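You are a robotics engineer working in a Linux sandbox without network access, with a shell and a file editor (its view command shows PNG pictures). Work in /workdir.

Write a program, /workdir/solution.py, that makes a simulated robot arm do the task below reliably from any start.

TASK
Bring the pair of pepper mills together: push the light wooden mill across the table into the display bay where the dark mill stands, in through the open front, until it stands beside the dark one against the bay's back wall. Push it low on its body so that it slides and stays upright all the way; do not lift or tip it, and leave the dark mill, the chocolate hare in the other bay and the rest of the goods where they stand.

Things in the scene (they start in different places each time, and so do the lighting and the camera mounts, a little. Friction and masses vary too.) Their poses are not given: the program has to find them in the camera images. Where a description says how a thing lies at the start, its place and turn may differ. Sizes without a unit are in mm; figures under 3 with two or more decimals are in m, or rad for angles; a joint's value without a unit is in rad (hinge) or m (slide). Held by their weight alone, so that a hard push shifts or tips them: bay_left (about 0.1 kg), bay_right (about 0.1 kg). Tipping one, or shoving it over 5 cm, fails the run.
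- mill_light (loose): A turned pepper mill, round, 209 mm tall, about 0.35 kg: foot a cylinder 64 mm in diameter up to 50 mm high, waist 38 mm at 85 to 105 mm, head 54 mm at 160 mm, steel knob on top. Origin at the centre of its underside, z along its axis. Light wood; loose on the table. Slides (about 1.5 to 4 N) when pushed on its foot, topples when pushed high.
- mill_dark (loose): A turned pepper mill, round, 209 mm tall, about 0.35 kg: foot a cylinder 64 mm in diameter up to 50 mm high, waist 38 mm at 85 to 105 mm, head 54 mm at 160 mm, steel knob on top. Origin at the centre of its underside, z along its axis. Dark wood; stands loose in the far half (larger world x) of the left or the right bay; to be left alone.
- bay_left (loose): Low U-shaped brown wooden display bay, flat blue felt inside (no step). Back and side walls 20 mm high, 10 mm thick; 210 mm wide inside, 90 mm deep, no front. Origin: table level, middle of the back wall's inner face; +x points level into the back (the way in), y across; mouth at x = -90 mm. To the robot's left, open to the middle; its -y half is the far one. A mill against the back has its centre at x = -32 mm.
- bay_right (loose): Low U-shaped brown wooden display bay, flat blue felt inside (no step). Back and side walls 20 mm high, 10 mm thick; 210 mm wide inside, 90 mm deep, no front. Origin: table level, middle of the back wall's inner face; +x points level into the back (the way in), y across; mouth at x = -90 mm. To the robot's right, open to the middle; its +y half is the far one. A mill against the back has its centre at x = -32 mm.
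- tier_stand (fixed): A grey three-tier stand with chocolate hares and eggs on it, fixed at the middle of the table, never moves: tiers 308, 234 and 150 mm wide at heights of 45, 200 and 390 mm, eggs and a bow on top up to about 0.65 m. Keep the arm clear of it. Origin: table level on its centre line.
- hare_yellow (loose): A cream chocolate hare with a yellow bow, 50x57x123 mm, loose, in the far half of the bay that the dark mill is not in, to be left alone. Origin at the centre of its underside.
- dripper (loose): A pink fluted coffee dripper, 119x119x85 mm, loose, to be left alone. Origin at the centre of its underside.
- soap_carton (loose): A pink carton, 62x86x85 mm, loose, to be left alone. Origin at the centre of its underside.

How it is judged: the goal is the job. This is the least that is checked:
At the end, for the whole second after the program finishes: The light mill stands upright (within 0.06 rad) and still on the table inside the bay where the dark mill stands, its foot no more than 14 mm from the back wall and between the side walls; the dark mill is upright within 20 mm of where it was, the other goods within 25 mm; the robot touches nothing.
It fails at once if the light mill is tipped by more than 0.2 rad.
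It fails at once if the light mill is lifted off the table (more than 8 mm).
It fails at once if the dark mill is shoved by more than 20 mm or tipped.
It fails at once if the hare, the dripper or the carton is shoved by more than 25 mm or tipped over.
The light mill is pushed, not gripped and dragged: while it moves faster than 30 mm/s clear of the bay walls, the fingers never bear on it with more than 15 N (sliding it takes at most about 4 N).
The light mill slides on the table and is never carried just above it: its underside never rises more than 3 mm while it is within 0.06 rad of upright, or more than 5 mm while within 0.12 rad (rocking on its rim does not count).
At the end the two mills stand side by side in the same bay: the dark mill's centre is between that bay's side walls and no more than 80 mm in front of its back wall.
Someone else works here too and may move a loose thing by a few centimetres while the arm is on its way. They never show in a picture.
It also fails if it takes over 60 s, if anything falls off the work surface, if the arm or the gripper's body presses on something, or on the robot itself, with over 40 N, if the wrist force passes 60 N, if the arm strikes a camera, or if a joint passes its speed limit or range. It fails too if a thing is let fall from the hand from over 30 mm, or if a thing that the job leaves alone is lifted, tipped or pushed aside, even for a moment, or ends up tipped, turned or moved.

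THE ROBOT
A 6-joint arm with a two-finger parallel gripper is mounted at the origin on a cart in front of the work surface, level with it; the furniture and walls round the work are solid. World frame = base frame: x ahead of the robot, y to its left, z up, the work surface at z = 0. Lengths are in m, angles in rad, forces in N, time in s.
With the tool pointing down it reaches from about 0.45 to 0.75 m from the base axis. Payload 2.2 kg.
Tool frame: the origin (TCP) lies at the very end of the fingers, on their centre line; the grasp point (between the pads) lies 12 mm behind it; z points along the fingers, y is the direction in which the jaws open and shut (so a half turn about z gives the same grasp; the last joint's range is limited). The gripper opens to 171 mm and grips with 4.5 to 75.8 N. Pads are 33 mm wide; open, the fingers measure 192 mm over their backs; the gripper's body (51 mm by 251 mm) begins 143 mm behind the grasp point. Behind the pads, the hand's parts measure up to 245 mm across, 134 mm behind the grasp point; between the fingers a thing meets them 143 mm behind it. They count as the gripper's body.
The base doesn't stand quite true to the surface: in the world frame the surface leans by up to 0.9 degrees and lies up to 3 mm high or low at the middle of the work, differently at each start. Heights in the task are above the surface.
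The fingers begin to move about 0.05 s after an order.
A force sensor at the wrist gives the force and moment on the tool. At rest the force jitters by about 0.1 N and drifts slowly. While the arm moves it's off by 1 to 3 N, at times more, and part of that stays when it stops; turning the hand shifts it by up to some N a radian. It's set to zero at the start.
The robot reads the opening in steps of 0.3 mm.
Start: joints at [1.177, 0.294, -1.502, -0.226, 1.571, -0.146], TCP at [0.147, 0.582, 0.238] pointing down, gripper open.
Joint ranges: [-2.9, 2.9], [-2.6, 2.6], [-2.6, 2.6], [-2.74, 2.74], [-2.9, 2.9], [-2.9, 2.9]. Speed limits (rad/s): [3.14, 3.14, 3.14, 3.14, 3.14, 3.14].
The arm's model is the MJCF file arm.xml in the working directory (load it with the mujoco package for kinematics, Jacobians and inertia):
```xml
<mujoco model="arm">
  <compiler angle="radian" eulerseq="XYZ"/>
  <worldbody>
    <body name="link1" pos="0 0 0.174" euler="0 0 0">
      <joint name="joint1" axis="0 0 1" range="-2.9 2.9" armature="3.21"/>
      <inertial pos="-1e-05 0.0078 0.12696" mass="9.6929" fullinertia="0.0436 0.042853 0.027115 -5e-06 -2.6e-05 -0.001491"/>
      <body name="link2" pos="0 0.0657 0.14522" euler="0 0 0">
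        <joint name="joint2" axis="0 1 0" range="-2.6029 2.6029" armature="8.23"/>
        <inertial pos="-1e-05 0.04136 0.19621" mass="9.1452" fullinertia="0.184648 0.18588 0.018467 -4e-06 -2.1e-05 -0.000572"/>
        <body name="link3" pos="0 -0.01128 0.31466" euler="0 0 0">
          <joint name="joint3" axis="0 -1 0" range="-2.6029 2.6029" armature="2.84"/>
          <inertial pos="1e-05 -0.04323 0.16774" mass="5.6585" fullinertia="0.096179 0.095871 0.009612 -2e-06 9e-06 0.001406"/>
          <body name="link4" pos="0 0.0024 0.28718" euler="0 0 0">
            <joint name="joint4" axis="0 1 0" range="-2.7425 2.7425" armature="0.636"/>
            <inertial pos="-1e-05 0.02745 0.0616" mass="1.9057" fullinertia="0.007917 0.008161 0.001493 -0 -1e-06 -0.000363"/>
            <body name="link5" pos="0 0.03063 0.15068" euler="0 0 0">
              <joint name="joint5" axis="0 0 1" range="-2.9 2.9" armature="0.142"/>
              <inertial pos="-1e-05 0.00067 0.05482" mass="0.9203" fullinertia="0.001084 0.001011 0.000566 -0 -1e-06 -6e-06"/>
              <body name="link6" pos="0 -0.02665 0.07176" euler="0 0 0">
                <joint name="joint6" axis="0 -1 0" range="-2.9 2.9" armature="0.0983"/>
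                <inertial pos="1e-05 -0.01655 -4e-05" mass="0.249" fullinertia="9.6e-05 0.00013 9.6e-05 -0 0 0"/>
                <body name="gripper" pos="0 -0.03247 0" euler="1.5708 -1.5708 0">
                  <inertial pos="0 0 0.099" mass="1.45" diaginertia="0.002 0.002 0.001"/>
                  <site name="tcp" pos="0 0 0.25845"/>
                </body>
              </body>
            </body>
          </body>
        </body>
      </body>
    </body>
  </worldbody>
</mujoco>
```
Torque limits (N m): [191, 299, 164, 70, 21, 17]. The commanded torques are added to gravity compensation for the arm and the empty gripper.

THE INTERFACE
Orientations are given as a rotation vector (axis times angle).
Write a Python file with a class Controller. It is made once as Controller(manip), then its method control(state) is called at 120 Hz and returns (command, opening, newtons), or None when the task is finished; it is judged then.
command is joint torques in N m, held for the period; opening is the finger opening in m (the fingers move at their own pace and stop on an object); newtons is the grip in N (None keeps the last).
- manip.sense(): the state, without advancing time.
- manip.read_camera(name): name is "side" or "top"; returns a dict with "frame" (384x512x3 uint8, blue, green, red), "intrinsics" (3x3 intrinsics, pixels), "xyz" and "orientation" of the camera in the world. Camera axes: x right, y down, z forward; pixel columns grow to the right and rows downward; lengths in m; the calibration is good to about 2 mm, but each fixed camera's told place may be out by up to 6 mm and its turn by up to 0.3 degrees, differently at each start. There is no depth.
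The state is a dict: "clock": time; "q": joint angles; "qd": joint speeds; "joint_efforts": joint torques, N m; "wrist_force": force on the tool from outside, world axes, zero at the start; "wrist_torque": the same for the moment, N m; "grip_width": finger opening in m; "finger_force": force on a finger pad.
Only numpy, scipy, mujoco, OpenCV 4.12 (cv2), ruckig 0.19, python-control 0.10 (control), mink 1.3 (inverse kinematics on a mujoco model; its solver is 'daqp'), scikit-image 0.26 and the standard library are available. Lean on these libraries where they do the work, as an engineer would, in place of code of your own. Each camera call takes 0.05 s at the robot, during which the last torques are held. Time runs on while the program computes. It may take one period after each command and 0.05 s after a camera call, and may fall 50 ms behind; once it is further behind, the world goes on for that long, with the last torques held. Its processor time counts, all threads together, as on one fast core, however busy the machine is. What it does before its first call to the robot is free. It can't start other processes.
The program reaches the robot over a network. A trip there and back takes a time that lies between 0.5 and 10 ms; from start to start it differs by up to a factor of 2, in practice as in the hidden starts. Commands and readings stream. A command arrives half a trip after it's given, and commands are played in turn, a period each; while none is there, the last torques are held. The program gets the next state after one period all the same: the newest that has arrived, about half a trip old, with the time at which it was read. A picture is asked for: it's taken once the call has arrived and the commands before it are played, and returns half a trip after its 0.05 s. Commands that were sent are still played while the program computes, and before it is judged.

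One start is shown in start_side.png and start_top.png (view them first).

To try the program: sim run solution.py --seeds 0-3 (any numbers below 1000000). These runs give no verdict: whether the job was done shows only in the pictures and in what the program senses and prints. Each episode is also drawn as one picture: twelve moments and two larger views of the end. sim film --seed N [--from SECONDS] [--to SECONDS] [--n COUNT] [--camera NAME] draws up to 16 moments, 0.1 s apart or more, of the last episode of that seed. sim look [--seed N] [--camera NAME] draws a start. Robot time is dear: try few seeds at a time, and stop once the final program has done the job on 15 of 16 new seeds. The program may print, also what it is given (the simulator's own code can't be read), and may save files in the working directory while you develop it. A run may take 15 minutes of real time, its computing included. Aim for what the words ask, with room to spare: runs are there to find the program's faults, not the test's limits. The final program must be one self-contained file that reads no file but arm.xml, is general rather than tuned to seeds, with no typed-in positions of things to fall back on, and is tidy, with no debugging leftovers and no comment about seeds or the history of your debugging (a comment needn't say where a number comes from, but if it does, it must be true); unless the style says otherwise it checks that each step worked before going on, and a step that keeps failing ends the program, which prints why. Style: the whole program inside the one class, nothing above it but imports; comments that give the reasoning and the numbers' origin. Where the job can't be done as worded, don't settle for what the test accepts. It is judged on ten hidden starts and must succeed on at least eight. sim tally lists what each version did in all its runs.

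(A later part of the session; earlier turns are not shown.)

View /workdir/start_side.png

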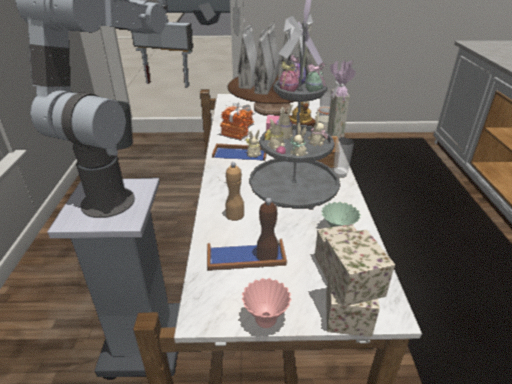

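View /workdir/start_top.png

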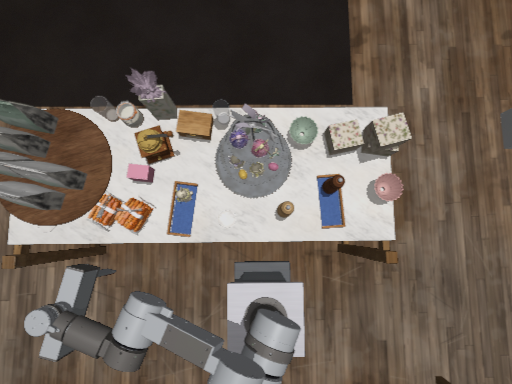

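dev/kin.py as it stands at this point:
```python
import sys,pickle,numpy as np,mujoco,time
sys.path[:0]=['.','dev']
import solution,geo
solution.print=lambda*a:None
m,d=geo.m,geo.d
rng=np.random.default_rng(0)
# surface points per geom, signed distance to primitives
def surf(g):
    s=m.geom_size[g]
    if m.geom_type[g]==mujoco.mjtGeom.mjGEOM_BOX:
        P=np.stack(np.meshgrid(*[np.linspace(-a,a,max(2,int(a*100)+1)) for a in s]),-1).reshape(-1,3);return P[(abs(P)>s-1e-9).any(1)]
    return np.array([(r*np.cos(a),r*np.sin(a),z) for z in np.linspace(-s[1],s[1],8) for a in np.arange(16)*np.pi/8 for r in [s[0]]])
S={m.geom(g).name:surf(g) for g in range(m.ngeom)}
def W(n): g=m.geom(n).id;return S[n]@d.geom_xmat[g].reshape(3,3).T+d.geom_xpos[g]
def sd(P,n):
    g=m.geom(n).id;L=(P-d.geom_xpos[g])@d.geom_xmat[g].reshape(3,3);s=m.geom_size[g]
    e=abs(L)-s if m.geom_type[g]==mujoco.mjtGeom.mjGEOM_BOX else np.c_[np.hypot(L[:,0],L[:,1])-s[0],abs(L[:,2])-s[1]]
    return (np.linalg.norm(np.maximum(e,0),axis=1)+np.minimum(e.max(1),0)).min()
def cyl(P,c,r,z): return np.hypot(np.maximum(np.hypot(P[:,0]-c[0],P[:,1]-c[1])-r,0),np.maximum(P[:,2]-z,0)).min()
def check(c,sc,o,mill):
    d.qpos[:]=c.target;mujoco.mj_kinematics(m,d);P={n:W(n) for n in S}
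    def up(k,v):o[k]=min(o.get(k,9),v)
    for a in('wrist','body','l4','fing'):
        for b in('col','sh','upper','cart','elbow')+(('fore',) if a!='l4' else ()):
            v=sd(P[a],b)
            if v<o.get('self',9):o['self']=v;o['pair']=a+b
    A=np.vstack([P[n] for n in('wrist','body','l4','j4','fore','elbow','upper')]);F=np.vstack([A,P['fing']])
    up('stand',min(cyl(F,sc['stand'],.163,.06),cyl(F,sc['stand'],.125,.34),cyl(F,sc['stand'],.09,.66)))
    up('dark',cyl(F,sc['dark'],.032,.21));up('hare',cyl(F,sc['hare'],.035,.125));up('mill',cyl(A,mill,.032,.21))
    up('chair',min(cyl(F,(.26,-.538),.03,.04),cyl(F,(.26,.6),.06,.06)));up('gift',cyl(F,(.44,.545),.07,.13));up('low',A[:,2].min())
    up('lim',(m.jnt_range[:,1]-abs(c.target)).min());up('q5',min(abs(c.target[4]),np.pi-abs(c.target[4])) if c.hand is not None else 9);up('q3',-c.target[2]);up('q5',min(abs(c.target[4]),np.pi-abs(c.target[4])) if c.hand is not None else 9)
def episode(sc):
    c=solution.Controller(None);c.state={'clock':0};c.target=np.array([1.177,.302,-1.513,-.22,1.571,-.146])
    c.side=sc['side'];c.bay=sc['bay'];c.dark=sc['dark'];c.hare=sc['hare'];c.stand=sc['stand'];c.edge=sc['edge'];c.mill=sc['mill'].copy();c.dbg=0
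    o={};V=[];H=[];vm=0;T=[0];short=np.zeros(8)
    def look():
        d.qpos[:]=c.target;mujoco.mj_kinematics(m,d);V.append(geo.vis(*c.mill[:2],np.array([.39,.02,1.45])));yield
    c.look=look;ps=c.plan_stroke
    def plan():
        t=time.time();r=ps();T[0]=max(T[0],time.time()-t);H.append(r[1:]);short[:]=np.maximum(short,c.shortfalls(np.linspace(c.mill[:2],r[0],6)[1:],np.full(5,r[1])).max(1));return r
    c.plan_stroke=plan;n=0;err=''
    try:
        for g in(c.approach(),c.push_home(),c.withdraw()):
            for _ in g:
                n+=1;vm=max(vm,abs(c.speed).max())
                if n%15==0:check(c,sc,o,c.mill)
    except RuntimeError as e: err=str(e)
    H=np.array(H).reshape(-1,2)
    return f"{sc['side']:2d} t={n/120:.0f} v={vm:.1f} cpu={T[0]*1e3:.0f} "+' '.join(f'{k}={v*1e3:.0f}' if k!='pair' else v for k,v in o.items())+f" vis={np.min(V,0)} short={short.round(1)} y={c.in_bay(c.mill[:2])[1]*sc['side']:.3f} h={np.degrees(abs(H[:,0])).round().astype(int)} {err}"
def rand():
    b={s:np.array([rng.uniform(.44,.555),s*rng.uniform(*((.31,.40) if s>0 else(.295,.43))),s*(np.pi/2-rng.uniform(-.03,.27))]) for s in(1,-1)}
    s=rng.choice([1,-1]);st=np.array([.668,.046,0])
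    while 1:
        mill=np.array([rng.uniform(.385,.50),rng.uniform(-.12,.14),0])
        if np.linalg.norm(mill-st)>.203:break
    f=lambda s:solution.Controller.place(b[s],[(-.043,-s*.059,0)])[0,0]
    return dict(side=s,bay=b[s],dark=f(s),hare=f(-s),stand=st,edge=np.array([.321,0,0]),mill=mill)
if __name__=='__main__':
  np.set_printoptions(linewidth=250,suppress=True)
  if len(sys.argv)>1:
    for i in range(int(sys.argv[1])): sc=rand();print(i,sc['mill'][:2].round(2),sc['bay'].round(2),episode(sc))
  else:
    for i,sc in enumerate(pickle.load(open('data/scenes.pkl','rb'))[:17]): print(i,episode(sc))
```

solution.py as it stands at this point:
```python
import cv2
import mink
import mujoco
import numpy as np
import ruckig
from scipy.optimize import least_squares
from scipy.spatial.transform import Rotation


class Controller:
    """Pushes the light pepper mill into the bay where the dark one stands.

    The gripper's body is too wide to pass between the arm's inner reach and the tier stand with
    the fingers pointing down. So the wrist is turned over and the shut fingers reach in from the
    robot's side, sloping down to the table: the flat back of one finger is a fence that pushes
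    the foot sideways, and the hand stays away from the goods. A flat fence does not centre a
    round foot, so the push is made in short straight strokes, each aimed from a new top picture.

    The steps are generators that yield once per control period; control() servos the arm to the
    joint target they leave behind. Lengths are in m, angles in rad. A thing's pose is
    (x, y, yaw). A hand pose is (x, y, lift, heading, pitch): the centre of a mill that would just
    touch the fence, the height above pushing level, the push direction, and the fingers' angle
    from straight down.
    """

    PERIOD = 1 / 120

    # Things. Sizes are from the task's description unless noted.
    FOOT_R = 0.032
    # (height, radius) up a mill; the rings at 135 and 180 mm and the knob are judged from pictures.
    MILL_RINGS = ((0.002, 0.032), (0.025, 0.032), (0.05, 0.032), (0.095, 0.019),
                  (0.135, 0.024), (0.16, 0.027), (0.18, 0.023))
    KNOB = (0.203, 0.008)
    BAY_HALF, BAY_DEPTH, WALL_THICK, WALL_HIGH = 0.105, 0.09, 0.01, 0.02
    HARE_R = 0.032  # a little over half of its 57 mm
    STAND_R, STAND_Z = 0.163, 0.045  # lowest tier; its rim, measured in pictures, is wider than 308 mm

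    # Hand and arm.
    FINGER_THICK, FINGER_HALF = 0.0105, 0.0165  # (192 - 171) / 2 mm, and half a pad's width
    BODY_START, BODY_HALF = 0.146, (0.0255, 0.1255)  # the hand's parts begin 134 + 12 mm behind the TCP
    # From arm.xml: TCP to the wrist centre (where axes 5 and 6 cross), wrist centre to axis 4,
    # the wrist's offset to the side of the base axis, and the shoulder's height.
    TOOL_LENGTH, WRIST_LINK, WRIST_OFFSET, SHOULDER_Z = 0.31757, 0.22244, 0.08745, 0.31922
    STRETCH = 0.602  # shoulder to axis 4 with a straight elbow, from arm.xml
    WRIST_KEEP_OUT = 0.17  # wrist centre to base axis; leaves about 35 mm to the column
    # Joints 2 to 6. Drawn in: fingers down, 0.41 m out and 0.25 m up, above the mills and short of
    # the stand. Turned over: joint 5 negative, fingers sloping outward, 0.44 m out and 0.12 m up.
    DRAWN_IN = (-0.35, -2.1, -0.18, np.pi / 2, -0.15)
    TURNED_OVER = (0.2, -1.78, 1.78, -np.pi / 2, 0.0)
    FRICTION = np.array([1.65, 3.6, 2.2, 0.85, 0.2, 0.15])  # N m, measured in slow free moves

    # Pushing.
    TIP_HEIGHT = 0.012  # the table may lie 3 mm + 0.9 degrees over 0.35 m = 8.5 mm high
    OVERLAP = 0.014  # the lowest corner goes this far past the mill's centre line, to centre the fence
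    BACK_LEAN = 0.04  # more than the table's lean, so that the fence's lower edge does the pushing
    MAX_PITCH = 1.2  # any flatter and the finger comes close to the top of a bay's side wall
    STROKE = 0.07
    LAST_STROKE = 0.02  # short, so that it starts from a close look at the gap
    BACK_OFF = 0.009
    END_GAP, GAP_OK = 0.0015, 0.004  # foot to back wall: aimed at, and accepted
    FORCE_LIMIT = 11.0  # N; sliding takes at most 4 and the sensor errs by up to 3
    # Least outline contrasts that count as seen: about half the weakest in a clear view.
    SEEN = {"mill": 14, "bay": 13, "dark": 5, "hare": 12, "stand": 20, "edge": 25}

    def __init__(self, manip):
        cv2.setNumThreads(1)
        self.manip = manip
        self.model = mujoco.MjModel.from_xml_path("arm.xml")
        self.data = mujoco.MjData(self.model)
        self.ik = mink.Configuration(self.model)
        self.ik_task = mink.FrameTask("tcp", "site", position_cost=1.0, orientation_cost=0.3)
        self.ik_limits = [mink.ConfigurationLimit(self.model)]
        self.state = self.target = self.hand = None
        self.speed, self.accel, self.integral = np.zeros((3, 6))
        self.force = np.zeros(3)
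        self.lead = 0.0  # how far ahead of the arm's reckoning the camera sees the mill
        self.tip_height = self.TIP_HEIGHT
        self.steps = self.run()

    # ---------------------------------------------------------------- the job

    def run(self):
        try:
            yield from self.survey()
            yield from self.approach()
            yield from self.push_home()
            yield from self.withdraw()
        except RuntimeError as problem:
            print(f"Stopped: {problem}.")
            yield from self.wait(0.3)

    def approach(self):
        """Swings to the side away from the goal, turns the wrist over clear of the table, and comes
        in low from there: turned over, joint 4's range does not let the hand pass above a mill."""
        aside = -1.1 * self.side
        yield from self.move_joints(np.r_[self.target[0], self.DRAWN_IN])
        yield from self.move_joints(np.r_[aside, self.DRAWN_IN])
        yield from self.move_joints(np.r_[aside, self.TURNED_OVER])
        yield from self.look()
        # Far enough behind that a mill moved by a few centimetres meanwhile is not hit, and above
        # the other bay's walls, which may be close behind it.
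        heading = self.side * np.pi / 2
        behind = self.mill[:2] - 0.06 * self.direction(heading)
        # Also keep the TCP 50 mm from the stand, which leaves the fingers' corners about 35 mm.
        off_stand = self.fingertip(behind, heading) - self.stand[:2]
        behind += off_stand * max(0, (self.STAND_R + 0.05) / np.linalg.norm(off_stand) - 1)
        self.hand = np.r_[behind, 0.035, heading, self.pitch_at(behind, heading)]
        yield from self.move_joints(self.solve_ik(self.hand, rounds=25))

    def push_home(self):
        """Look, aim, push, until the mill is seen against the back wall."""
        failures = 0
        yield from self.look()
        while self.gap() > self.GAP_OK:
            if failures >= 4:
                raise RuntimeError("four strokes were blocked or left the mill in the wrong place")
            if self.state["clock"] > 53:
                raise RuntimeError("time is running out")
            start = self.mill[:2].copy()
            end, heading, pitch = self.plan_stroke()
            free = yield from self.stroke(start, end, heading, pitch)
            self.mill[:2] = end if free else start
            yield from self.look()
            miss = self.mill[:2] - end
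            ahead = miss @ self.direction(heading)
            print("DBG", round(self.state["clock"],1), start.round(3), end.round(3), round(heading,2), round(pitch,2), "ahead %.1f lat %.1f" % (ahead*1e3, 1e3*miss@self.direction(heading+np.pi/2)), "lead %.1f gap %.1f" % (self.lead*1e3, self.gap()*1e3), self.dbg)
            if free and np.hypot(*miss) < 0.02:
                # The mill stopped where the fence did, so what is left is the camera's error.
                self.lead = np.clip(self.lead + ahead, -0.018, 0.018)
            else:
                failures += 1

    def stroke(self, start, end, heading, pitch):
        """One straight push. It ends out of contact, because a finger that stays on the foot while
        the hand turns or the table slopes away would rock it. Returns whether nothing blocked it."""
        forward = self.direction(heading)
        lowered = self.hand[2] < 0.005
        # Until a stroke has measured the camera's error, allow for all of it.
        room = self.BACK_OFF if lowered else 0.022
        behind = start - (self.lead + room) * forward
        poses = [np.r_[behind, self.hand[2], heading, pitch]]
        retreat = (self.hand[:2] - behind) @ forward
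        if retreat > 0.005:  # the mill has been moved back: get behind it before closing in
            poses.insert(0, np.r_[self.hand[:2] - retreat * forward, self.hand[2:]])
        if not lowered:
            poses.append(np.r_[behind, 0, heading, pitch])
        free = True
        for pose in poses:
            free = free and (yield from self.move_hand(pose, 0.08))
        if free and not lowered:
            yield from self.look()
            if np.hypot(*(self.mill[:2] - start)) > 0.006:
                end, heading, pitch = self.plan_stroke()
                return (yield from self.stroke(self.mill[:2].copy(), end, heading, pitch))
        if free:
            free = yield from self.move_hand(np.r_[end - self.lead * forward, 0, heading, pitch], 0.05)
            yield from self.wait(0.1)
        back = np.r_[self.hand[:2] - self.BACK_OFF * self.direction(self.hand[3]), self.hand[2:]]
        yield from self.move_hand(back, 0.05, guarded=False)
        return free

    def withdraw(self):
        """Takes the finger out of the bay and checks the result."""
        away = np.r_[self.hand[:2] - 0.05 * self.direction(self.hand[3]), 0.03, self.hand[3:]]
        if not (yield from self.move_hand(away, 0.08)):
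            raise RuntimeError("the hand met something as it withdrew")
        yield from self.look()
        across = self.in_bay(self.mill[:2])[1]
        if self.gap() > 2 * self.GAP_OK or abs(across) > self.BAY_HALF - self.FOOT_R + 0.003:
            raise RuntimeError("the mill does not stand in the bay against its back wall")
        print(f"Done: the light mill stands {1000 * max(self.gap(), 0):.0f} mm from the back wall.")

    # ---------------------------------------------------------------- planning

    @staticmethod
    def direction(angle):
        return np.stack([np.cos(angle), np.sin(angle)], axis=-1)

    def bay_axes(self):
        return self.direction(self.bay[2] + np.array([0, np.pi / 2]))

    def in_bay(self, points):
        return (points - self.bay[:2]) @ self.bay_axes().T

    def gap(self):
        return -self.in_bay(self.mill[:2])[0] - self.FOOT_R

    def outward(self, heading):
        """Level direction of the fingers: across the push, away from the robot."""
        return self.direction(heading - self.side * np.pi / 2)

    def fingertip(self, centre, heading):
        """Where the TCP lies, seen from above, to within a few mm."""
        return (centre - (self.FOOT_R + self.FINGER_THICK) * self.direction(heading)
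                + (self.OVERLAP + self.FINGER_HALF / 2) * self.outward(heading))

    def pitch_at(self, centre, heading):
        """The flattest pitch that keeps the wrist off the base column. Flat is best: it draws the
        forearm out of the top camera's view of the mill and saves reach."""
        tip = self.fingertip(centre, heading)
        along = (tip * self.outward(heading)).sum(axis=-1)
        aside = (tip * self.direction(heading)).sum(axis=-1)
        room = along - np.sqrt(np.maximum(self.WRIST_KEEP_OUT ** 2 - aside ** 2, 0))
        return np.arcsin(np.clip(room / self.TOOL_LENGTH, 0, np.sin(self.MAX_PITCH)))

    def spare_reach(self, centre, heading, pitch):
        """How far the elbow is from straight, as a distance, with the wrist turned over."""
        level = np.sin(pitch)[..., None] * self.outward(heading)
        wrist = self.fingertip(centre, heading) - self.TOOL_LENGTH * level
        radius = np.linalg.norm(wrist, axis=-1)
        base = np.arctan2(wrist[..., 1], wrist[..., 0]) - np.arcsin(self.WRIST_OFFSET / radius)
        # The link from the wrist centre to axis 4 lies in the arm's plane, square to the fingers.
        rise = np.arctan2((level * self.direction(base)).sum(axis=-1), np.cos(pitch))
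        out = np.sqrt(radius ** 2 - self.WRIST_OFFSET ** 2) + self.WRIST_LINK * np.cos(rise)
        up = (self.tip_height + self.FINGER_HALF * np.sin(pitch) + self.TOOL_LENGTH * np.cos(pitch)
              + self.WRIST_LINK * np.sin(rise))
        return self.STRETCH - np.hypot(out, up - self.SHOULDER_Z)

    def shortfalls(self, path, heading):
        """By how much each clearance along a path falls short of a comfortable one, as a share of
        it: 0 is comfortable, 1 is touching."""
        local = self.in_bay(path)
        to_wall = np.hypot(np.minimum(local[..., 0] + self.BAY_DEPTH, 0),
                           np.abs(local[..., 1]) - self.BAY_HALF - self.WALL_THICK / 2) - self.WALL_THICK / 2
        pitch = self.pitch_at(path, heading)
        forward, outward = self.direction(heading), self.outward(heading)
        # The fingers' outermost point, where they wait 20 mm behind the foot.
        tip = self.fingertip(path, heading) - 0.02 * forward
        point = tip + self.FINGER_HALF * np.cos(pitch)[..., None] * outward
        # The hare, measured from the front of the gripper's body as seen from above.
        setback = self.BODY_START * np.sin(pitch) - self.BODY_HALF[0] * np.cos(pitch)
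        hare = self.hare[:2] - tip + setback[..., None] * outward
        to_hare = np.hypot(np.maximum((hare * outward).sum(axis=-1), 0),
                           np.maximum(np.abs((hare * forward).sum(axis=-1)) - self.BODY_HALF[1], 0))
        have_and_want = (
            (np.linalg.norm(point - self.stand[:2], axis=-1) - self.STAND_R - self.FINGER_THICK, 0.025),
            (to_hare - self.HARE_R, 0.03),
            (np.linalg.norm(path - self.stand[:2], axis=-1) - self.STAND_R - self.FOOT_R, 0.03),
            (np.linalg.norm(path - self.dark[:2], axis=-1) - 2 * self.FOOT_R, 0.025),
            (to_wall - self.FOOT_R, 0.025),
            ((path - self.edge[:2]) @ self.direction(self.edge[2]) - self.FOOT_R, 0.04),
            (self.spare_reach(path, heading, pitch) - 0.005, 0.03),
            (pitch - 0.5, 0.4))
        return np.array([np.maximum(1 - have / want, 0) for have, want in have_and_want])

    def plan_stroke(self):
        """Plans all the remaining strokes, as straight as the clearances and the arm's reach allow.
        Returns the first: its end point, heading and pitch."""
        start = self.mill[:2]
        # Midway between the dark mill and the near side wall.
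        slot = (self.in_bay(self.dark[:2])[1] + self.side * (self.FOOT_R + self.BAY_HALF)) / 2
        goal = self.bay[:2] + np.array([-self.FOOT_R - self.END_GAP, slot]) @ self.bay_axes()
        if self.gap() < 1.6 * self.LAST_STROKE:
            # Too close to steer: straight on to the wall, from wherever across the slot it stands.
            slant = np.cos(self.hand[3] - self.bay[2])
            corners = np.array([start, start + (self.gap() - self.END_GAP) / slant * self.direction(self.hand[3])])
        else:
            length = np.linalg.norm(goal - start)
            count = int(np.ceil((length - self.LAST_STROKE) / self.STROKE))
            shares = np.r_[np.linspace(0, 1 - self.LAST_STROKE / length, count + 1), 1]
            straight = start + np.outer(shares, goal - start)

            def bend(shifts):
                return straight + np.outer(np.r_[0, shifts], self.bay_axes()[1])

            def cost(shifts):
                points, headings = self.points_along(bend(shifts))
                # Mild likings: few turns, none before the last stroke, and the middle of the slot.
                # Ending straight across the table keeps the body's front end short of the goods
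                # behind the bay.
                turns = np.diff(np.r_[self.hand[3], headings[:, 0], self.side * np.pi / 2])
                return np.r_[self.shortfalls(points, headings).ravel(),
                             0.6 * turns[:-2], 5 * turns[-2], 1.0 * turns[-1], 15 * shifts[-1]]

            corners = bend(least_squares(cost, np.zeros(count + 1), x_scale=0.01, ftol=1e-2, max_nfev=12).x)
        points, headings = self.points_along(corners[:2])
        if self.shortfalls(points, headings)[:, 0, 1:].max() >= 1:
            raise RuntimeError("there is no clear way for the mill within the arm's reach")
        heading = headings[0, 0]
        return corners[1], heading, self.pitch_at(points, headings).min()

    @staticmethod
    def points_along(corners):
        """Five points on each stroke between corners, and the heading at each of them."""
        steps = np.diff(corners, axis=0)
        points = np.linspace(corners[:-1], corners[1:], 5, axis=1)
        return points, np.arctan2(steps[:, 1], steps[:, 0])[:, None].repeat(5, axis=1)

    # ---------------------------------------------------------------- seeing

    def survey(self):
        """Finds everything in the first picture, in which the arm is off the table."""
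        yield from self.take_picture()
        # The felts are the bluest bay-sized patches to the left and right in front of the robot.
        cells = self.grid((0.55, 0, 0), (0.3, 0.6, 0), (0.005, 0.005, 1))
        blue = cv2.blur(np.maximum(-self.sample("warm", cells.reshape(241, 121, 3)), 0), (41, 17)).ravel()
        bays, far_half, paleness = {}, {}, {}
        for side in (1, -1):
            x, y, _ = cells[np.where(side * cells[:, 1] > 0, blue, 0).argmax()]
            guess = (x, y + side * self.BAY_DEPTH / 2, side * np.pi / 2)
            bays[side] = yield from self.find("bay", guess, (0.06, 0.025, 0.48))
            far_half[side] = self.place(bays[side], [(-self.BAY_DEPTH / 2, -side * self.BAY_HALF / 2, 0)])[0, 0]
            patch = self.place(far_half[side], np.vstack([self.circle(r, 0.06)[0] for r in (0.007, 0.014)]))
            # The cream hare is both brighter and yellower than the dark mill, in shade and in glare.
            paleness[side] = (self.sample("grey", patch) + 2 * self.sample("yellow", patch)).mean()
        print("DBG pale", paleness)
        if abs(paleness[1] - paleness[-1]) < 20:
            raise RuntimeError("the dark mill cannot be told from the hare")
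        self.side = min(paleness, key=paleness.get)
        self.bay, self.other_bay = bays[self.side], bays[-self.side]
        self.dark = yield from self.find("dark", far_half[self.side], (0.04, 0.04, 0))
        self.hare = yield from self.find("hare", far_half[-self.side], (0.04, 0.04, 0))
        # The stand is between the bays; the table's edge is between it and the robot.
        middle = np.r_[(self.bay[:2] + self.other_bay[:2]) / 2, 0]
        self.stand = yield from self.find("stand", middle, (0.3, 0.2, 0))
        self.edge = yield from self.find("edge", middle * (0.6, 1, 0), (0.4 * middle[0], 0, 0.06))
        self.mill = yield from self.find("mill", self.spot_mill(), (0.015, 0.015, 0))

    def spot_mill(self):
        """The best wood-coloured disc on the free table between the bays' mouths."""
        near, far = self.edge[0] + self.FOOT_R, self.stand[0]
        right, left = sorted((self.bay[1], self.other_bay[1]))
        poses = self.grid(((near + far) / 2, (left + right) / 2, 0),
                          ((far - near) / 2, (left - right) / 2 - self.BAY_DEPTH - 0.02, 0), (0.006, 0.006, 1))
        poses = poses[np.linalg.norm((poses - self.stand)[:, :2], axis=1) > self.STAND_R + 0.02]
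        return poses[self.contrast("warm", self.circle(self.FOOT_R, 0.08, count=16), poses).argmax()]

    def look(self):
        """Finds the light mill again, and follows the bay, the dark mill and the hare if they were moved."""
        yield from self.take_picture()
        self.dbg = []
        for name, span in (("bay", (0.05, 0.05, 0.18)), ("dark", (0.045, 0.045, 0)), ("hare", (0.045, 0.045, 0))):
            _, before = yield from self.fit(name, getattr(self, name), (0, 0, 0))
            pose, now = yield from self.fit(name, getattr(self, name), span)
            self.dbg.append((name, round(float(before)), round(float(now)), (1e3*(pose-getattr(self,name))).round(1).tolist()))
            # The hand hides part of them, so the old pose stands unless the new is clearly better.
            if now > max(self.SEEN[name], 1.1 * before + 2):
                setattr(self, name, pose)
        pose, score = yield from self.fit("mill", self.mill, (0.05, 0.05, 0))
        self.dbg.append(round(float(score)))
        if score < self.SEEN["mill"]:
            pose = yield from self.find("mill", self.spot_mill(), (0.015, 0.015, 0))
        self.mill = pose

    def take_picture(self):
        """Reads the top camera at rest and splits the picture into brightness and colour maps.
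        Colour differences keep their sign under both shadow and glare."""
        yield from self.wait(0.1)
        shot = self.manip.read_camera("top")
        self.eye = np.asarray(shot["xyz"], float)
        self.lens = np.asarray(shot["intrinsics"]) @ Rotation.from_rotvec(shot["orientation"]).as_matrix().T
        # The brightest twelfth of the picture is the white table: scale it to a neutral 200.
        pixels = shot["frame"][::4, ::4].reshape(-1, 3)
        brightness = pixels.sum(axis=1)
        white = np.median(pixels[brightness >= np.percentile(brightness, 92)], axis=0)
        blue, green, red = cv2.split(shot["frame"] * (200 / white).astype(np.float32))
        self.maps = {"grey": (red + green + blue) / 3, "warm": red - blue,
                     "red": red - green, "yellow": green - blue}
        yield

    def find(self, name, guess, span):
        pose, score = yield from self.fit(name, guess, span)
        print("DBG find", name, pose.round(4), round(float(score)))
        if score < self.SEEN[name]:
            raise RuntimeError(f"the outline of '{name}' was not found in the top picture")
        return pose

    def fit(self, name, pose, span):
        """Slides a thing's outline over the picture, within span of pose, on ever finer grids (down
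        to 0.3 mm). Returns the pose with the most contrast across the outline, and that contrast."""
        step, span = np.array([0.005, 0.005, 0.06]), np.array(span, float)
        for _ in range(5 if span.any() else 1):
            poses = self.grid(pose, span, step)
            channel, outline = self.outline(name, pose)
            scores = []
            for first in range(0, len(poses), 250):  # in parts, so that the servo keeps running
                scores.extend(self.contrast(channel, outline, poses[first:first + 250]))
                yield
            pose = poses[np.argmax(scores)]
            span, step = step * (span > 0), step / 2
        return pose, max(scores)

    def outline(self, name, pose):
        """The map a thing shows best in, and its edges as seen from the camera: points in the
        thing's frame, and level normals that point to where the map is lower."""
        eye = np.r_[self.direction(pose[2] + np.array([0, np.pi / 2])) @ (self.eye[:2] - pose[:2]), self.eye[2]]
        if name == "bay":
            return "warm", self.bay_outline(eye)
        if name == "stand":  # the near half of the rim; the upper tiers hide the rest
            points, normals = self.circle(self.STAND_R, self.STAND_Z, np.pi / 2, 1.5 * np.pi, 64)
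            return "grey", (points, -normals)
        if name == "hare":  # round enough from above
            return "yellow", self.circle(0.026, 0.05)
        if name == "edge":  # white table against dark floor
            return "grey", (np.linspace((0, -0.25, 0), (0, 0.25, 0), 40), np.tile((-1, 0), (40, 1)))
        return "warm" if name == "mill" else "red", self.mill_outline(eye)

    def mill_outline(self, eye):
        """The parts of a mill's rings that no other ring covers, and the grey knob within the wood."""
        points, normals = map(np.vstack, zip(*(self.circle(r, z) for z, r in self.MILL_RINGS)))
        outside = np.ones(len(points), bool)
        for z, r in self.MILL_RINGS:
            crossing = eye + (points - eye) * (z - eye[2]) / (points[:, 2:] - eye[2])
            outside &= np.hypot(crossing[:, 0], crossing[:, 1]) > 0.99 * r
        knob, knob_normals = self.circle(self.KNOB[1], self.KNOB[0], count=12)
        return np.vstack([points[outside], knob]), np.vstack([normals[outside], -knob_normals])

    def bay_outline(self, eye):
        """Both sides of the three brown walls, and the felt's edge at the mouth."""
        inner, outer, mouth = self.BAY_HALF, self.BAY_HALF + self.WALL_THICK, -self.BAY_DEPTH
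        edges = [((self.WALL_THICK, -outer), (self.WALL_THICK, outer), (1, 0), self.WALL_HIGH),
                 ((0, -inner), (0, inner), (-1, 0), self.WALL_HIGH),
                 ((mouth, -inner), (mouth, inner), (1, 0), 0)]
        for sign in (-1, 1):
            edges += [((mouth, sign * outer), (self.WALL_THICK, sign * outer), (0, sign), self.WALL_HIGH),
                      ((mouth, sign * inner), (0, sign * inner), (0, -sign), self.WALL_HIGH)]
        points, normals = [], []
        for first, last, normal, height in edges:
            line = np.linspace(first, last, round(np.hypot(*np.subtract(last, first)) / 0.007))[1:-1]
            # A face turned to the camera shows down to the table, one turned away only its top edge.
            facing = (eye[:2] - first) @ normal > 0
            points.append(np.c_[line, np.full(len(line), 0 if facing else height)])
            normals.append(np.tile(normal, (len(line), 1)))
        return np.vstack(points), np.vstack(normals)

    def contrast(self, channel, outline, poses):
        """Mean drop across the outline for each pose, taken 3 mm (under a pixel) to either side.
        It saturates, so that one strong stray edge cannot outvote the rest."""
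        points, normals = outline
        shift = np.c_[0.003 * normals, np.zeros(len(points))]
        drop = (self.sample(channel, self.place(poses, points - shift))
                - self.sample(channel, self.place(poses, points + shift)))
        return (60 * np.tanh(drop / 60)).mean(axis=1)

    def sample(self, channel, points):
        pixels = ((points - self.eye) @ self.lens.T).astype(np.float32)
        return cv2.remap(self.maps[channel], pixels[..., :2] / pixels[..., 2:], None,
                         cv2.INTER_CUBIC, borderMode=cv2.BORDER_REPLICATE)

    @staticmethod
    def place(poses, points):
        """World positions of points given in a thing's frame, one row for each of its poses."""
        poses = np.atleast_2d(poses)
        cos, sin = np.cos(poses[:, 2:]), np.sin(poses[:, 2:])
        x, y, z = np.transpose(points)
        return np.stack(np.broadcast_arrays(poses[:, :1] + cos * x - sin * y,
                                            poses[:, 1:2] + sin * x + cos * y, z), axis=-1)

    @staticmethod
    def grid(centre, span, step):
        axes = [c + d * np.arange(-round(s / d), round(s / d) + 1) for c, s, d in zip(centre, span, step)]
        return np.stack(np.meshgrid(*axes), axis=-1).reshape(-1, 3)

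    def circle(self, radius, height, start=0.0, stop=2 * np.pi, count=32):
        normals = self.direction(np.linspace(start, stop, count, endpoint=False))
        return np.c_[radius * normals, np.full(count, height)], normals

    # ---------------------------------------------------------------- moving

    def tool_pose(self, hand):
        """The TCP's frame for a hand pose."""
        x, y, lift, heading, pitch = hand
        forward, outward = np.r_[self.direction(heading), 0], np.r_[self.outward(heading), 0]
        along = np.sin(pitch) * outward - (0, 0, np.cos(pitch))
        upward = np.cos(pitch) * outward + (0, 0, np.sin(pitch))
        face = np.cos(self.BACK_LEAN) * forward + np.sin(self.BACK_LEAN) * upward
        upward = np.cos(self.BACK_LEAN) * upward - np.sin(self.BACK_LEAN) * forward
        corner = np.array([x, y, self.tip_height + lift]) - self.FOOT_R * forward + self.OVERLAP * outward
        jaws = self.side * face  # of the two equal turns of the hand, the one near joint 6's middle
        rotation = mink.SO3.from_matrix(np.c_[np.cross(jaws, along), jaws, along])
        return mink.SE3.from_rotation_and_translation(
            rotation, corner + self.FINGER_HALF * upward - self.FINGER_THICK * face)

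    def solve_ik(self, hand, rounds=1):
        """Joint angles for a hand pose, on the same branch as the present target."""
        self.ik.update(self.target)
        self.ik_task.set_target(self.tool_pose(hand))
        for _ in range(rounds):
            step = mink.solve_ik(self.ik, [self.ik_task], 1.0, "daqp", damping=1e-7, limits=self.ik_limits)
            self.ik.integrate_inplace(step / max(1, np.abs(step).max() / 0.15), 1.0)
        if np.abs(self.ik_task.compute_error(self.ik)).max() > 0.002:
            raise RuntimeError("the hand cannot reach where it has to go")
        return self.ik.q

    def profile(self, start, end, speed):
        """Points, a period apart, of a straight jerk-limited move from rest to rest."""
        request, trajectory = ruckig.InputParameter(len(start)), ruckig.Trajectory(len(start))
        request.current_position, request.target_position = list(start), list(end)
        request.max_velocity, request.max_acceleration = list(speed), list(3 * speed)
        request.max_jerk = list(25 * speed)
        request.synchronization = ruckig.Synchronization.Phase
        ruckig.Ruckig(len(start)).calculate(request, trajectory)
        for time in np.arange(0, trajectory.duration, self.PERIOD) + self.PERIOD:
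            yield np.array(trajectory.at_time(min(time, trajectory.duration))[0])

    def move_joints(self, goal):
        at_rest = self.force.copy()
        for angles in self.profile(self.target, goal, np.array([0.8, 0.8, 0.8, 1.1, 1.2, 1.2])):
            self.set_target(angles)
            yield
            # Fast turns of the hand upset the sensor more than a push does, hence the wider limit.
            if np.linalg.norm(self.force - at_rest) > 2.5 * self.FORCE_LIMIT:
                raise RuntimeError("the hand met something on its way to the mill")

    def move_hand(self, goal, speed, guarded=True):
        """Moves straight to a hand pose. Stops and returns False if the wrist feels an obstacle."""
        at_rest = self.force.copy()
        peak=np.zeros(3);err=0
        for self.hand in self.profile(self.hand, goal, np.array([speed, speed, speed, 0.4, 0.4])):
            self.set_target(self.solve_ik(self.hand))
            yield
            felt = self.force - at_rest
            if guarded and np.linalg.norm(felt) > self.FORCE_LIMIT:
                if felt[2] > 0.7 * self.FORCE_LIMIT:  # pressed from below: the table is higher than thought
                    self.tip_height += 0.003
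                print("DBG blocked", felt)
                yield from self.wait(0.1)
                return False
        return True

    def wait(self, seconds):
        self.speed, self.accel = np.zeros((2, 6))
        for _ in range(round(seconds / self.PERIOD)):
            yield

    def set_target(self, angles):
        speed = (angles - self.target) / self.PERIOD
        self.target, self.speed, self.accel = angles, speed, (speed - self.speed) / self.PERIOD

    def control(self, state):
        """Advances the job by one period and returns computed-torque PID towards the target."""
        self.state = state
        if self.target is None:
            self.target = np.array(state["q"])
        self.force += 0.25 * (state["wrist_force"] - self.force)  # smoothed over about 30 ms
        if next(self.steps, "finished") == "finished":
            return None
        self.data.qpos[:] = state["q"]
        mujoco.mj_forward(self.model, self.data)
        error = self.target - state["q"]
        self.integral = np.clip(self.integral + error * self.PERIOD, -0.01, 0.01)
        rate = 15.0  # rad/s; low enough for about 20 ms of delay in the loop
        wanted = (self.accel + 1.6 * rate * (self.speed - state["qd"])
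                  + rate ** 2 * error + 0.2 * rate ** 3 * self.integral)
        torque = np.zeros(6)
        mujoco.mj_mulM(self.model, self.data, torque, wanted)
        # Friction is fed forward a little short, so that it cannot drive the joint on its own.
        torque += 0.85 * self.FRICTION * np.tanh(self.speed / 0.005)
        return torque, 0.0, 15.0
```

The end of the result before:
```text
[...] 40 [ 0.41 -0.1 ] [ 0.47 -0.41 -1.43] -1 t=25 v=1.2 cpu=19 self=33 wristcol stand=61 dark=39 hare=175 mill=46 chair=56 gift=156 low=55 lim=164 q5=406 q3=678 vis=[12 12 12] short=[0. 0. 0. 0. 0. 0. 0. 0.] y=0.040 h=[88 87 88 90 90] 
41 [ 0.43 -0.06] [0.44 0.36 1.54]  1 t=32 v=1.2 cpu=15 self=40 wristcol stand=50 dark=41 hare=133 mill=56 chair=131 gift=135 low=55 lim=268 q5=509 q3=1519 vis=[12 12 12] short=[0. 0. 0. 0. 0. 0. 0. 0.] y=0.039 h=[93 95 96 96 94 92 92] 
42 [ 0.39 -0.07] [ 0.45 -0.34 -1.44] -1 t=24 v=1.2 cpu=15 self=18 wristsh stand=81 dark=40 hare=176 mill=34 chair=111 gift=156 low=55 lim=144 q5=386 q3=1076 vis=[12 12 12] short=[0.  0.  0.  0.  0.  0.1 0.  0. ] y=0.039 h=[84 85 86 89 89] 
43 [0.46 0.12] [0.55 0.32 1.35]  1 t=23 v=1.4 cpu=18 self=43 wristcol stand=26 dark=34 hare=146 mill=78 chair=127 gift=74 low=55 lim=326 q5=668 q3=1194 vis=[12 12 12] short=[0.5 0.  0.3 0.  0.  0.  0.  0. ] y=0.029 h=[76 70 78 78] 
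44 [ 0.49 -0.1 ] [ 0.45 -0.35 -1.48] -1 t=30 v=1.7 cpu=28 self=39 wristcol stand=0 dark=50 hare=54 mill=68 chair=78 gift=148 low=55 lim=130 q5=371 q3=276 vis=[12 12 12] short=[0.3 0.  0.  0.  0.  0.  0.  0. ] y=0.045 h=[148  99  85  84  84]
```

```bash
cd /workdir; python - <<'E'
s=open('solution.py').read()
def rep(a,b):
    global s
    assert s.count(a)==1,a
    s=s.replace(a,b)
rep('''        # The fingers' outermost point, where they wait 20 mm behind the foot.
        tip = self.fingertip(path, heading) - 0.02 * forward
        point = tip + self.FINGER_HALF * np.cos(pitch)[..., None] * outward
''','''        # The fingers' outer rear corner, where they wait behind the foot.
        tip = self.fingertip(path, heading) - self.BACK_OFF * forward
        point = tip + self.FINGER_HALF * np.cos(pitch)[..., None] * outward - self.FINGER_THICK * forward
''')
rep("- self.STAND_R - self.FINGER_THICK, 0.025)","- self.STAND_R, 0.025)")
rep("            (pitch - 0.5, 0.4))","""            (pitch - 0.5, 0.4),
            # A stroke far from straight across would swing the hand in among the goods.
            (0.6 - np.abs(heading - self.side * np.pi / 2), 0.25))""")
rep('"hare": 12','"hare": 8')
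open('solution.py','w').write(s)
k=open('dev/kin.py').read().replace("np.zeros(8)","np.zeros(9)")
open('dev/kin.py','w').write(k)
E
export OMP_NUM_THREADS=1; python dev/kin.py 45 | awk '{print}' | grep -E '^(2|4|7|9|14|24|36|43|44) |there|cannot'; sim run solution.py --seeds 0-1
```

```text
2 [0.46 0.05] [ 0.51 -0.35 -1.3 ] -1 t=29 v=1.2 cpu=24 self=54 wristcol stand=14 dark=34 hare=55 mill=81 chair=112 gift=129 low=55 lim=254 q5=495 q3=1200 vis=[12 12 12] short=[0.5 0.  0.6 0.  0.  0.  0.  0.  0. ] y=0.039 h=[96 85 88 89 90 90 90] 
4 [ 0.49 -0.06] [ 0.48 -0.38 -1.5 ] -1 t=28 v=1.2 cpu=38 self=42 wristcol stand=5 dark=30 hare=159 mill=81 chair=119 gift=152 low=55 lim=270 q5=511 q3=1519 vis=[12 12 12] short=[0.5 0.  0.4 0.1 0.  0.  0.  0.  0. ] y=0.036 h=[ 74 105 110 110 103 103] 
7 [0.46 0.12] [0.47 0.37 1.54]  1 t=23 v=1.2 cpu=15 self=42 wristcol stand=26 dark=33 hare=164 mill=77 chair=140 gift=117 low=55 lim=326 q5=1038 q3=1519 vis=[12 12 12] short=[0. 0. 0. 0. 0. 0. 0. 0. 0.] y=0.033 h=[87 99 97 97] 
9 [ 0.49 -0.09] [ 0.49 -0.39 -1.39] -1 t=26 v=1.2 cpu=61 self=43 wristcol stand=19 dark=29 hare=112 mill=81 chair=96 gift=149 low=55 lim=218 q5=460 q3=1320 vis=[12 12 12] short=[0.2 0.  0.  0.1 0.  0.  0.  0.  0. ] y=0.040 h=[ 72 110 110 103 103] 
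14 [0.45 0.02] [ 0.54 -0.33 -1.56] -1 t=27 v=1.2 cpu=24 self=46 wristcol stand=26 dark=50 hare=100 mill=81 chair=127 gift=139 low=55 lim=187 q5=428 q3=1070 vis=[12 12 12] short=[0.  0.  0.2 0.  0.  0.  0.  0.  0. ] y=0.042 h=[91 80 75 76 84 84] 
24 [0.47 0.12] [ 0.49 -0.41 -1.46] -1 t=34 v=1.2 cpu=76 self=38 wristcol stand=19 dark=41 hare=34 mill=74 chair=57 gift=115 low=55 lim=178 q5=420 q3=676 vis=[12 12 12] short=[0.3 0.  0.5 0.  0.  0.  0.  0.  0.1] y=0.040 h=[111 100  93  88  86  86  90  90] 
36 [ 0.46 -0.03] [ 0.45 -0.39 -1.5 ] -1 t=28 v=1.2 cpu=64 self=49 wristcol stand=24 dark=30 hare=112 mill=81 chair=96 gift=147 low=55 lim=286 q5=549 q3=1480 vis=[12 12 12] short=[0.1 0.  0.2 0.  0.  0.  0.  0.  0. ] y=0.035 h=[ 82  87 109 110 101 101] 
43 [0.46 0.12] [0.55 0.32 1.35]  1 t=23 v=1.5 cpu=28 self=43 wristcol stand=25 dark=44 hare=146 mill=81 chair=136 gift=85 low=55 lim=327 q5=801 q3=1381 vis=[12 12 12] short=[0.1 0.  0.3 0.  0.  0.  0.  0.  0. ] y=0.043 h=[78 76 83 83] 
44 [ 0.49 -0.1 ] [ 0.45 -0.35 -1.48] -1 t=23 v=1.2 cpu=10 self=43 wristcol stand=0 dark=27 hare=131 mill=81 chair=143 gift=148 low=55 lim=329 q5=785 q3=1519 vis=[12 12 12] short=[0.8 0.  0.  0.2 0.  0.  0.  0.  0. ] y=0.039 h=[111 111 111 110 110] 
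seed 0: ran (34.86 s)
  peaks (forces smoothed over 0.04 s; joint_speed as a share of its limit): {'wrist_N': 1.82, 'joint_speed': 0.42}
  printed:
    DBG find bay [0.5422 0.3134 1.3045] 44
    DBG find bay [ 0.545  -0.3637 -1.3983] 38
    DBG pale {1: np.float32(182.75443), -1: np.float32(63.1193)}
    DBG find dark [ 0.5931 -0.3138  0.    ] 22
    DBG find hare [0.586  0.2521 0.    ] 21
    DBG find stand [0.6711 0.0445 0.    ] 41
    DBG find edge [ 0.324  -0.0252 -0.0075] 57
    DBG find mill [0.4283 0.0143 0.    ] 38
    DBG 14.2 [0.428 0.014] [ 0.44  -0.053] -1.4 1.06 ahead 1.2 lat 1.7 lead 0.0 gap 291.5 [('bay', 38, 38, [0.0, 0.0, 0.0]), ('dark', 22, 22, [0.0, 0.0, 0.0]), ('hare', 21, 21, [0.0, 0.0, 0.0]), 39]
    DBG 18.2 [ 0.441 -0.053] [ 0.458 -0.119] -1.32 1.2 ahead 0.7 lat 2.7 lead 1.2 gap 223.5 [('bay', 38, 38, [0.0, 0.0, 0.0]), ('dark', 22, 22, [0.0, 0.0, 0.0]), ('hare', 21, 21, [0.0, 0.3, 0.0]), 39]
    DBG 21.7 [ 0.461 -0.119] [ 0.478 -0.184] -1.32 1.2 ahead -0.8 lat -0.4 lead 1.9 gap 156.9 [('bay', 38, 38, [0.0, 0.0, 0.0]), ('dark', 22, 22, [0.0, 0.0, 0.0]), ('hare', 21, 21, [0.0, -0.3, 0.0]), 39]
    DBG 25.4 [ 0.478 -0.184] [ 0.491 -0.25 ] -1.37 1.2 ahead 0.9 lat -1.8 lead 1.2 gap 88.2 [('bay', 35, 36, [-0.9, 1.2, -7.5]), ('dark', 22, 22, [0.0, 0.0, 0.0]), ('hare', 21, 21, [0.0, 0.3, 0.0]), 44]
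    DBG 29.3 [ 0.489 -0.251] [ 0.495 -0.318] -1.48 1.2 ahead -1.3 lat -3.7 lead 2.1 gap 23.0 [('bay', 32, 33, [-0.9, 0.9, -15.0]), ('dark', 22, 22, [0.0, 0.0, 0.0]), ('hare', 21, 21, [0.0, -0.3, 0.0]), 44]
    DBG 32.0 [ 0.492 -0.317] [ 0.493 -0.339] -1.48 1.2 ahead -0.3 lat -0.3 lead 0.8 gap 1.9 [('bay', 29, 29, [-0.6, 0.3, -7.5]), ('dark', 22, 22, [0.0, 0.0, 0.0]), ('hare', 21, 21, [0.0, 0.3, 0.0]), 42]
    Done: the light mill stands 2 mm from the back wall.
seed 1: ran (37.13 s)
  peaks (forces smoothed over 0.04 s; joint_speed as a share of its limit): {'wrist_N': 2.62, 'joint_speed': 0.39}
  printed:
    DBG find bay [0.5438 0.3403 1.6008] 40
    DBG find bay [ 0.4816 -0.4072 -1.4808] 41
    DBG pale {1: np.float32(45.30121), -1: np.float32(169.83557)}
    DBG find dark [0.6082 0.2982 0.    ] 18
    DBG find hare [ 0.5354 -0.3442  0.    ] 19
    DBG find stand [0.6633 0.0531 0.    ] 47
    DBG find edge [ 0.317  -0.0334  0.    ] 58
    DBG find mill [ 0.4449 -0.0069  0.    ] 37
    DBG 16.5 [ 0.445 -0.007] [0.437 0.051] 1.7 1.2 ahead 6.9 lat -4.7 lead 0.0 gap 246.5 [('bay', 40, 40, [0.0, 0.0, 0.0]), ('dark', 18, 18, [0.0, 0.3, 0.0]), ('hare', 19, 19, [0.0, 0.0, 0.0]), 38]
    DBG 20.6 [0.441 0.059] [0.449 0.115] 1.42 1.2 ahead -0.2 lat 3.4 lead 6.9 gap 189.6 [('bay', 40, 40, [0.0, 0.0, -3.7]), ('dark', 18, 18, [0.0, 0.0, 0.0]), ('hare', 19, 19, [0.0, 0.0, 0.0]), 39]
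    DBG 24.6 [0.446 0.116] [0.468 0.173] 1.2 1.2 ahead -0.8 lat -1.3 lead 6.7 gap 134.4 [('bay', 40, 40, [0.0, 0.0, 0.0]), ('dark', 18, 18, [0.0, 0.0, 0.0]), ('hare', 19, 19, [0.0, 0.0, 0.0]), 39]
    DBG 27.8 [0.469 0.172] [0.492 0.229] 1.2 1.2 ahead 0.3 lat -3.3 lead 5.9 gap 78.5 [('bay', 36, 36, [0.0, -0.3, 3.8]), ('dark', 18, 18, [0.3, 0.0, 0.0]), ('hare', 19, 19, [0.0, 0.0, 0.0]), 44]
    DBG 31.8 [0.495 0.228] [0.505 0.286] 1.4 1.2 ahead 1.3 lat 1.5 lead 6.2 gap 19.5 [('bay', 33, 33, [0.3, -0.3, 0.0]), ('dark', 18, 18, [0.0, 0.3, 0.0]), ('hare', 19, 19, [0.0, 0.0, 0.0]), 43]
    DBG 34.3 [0.504 0.288] [0.507 0.306] 1.4 1.2 ahead -1.8 lat 1.3 lead 7.5 gap 3.0 [('bay', 28, 28, [0.0, 0.3, -3.8]), ('dark', 18, 18, [0.0, 0.0, 0.0]), ('hare', 19, 19, [-0.3, 0.0, 0.0]), 44]
    Done: the light mill stands 4 mm from the back wall.
seed 0 drawn, picture: /workdir/pics/film_19_0.png
seed 1 drawn, picture: /workdir/pics/film_19_1.png
2 run
```

View /workdir/pics/film_19_0.png

View /workdir/pics/film_19_1.png

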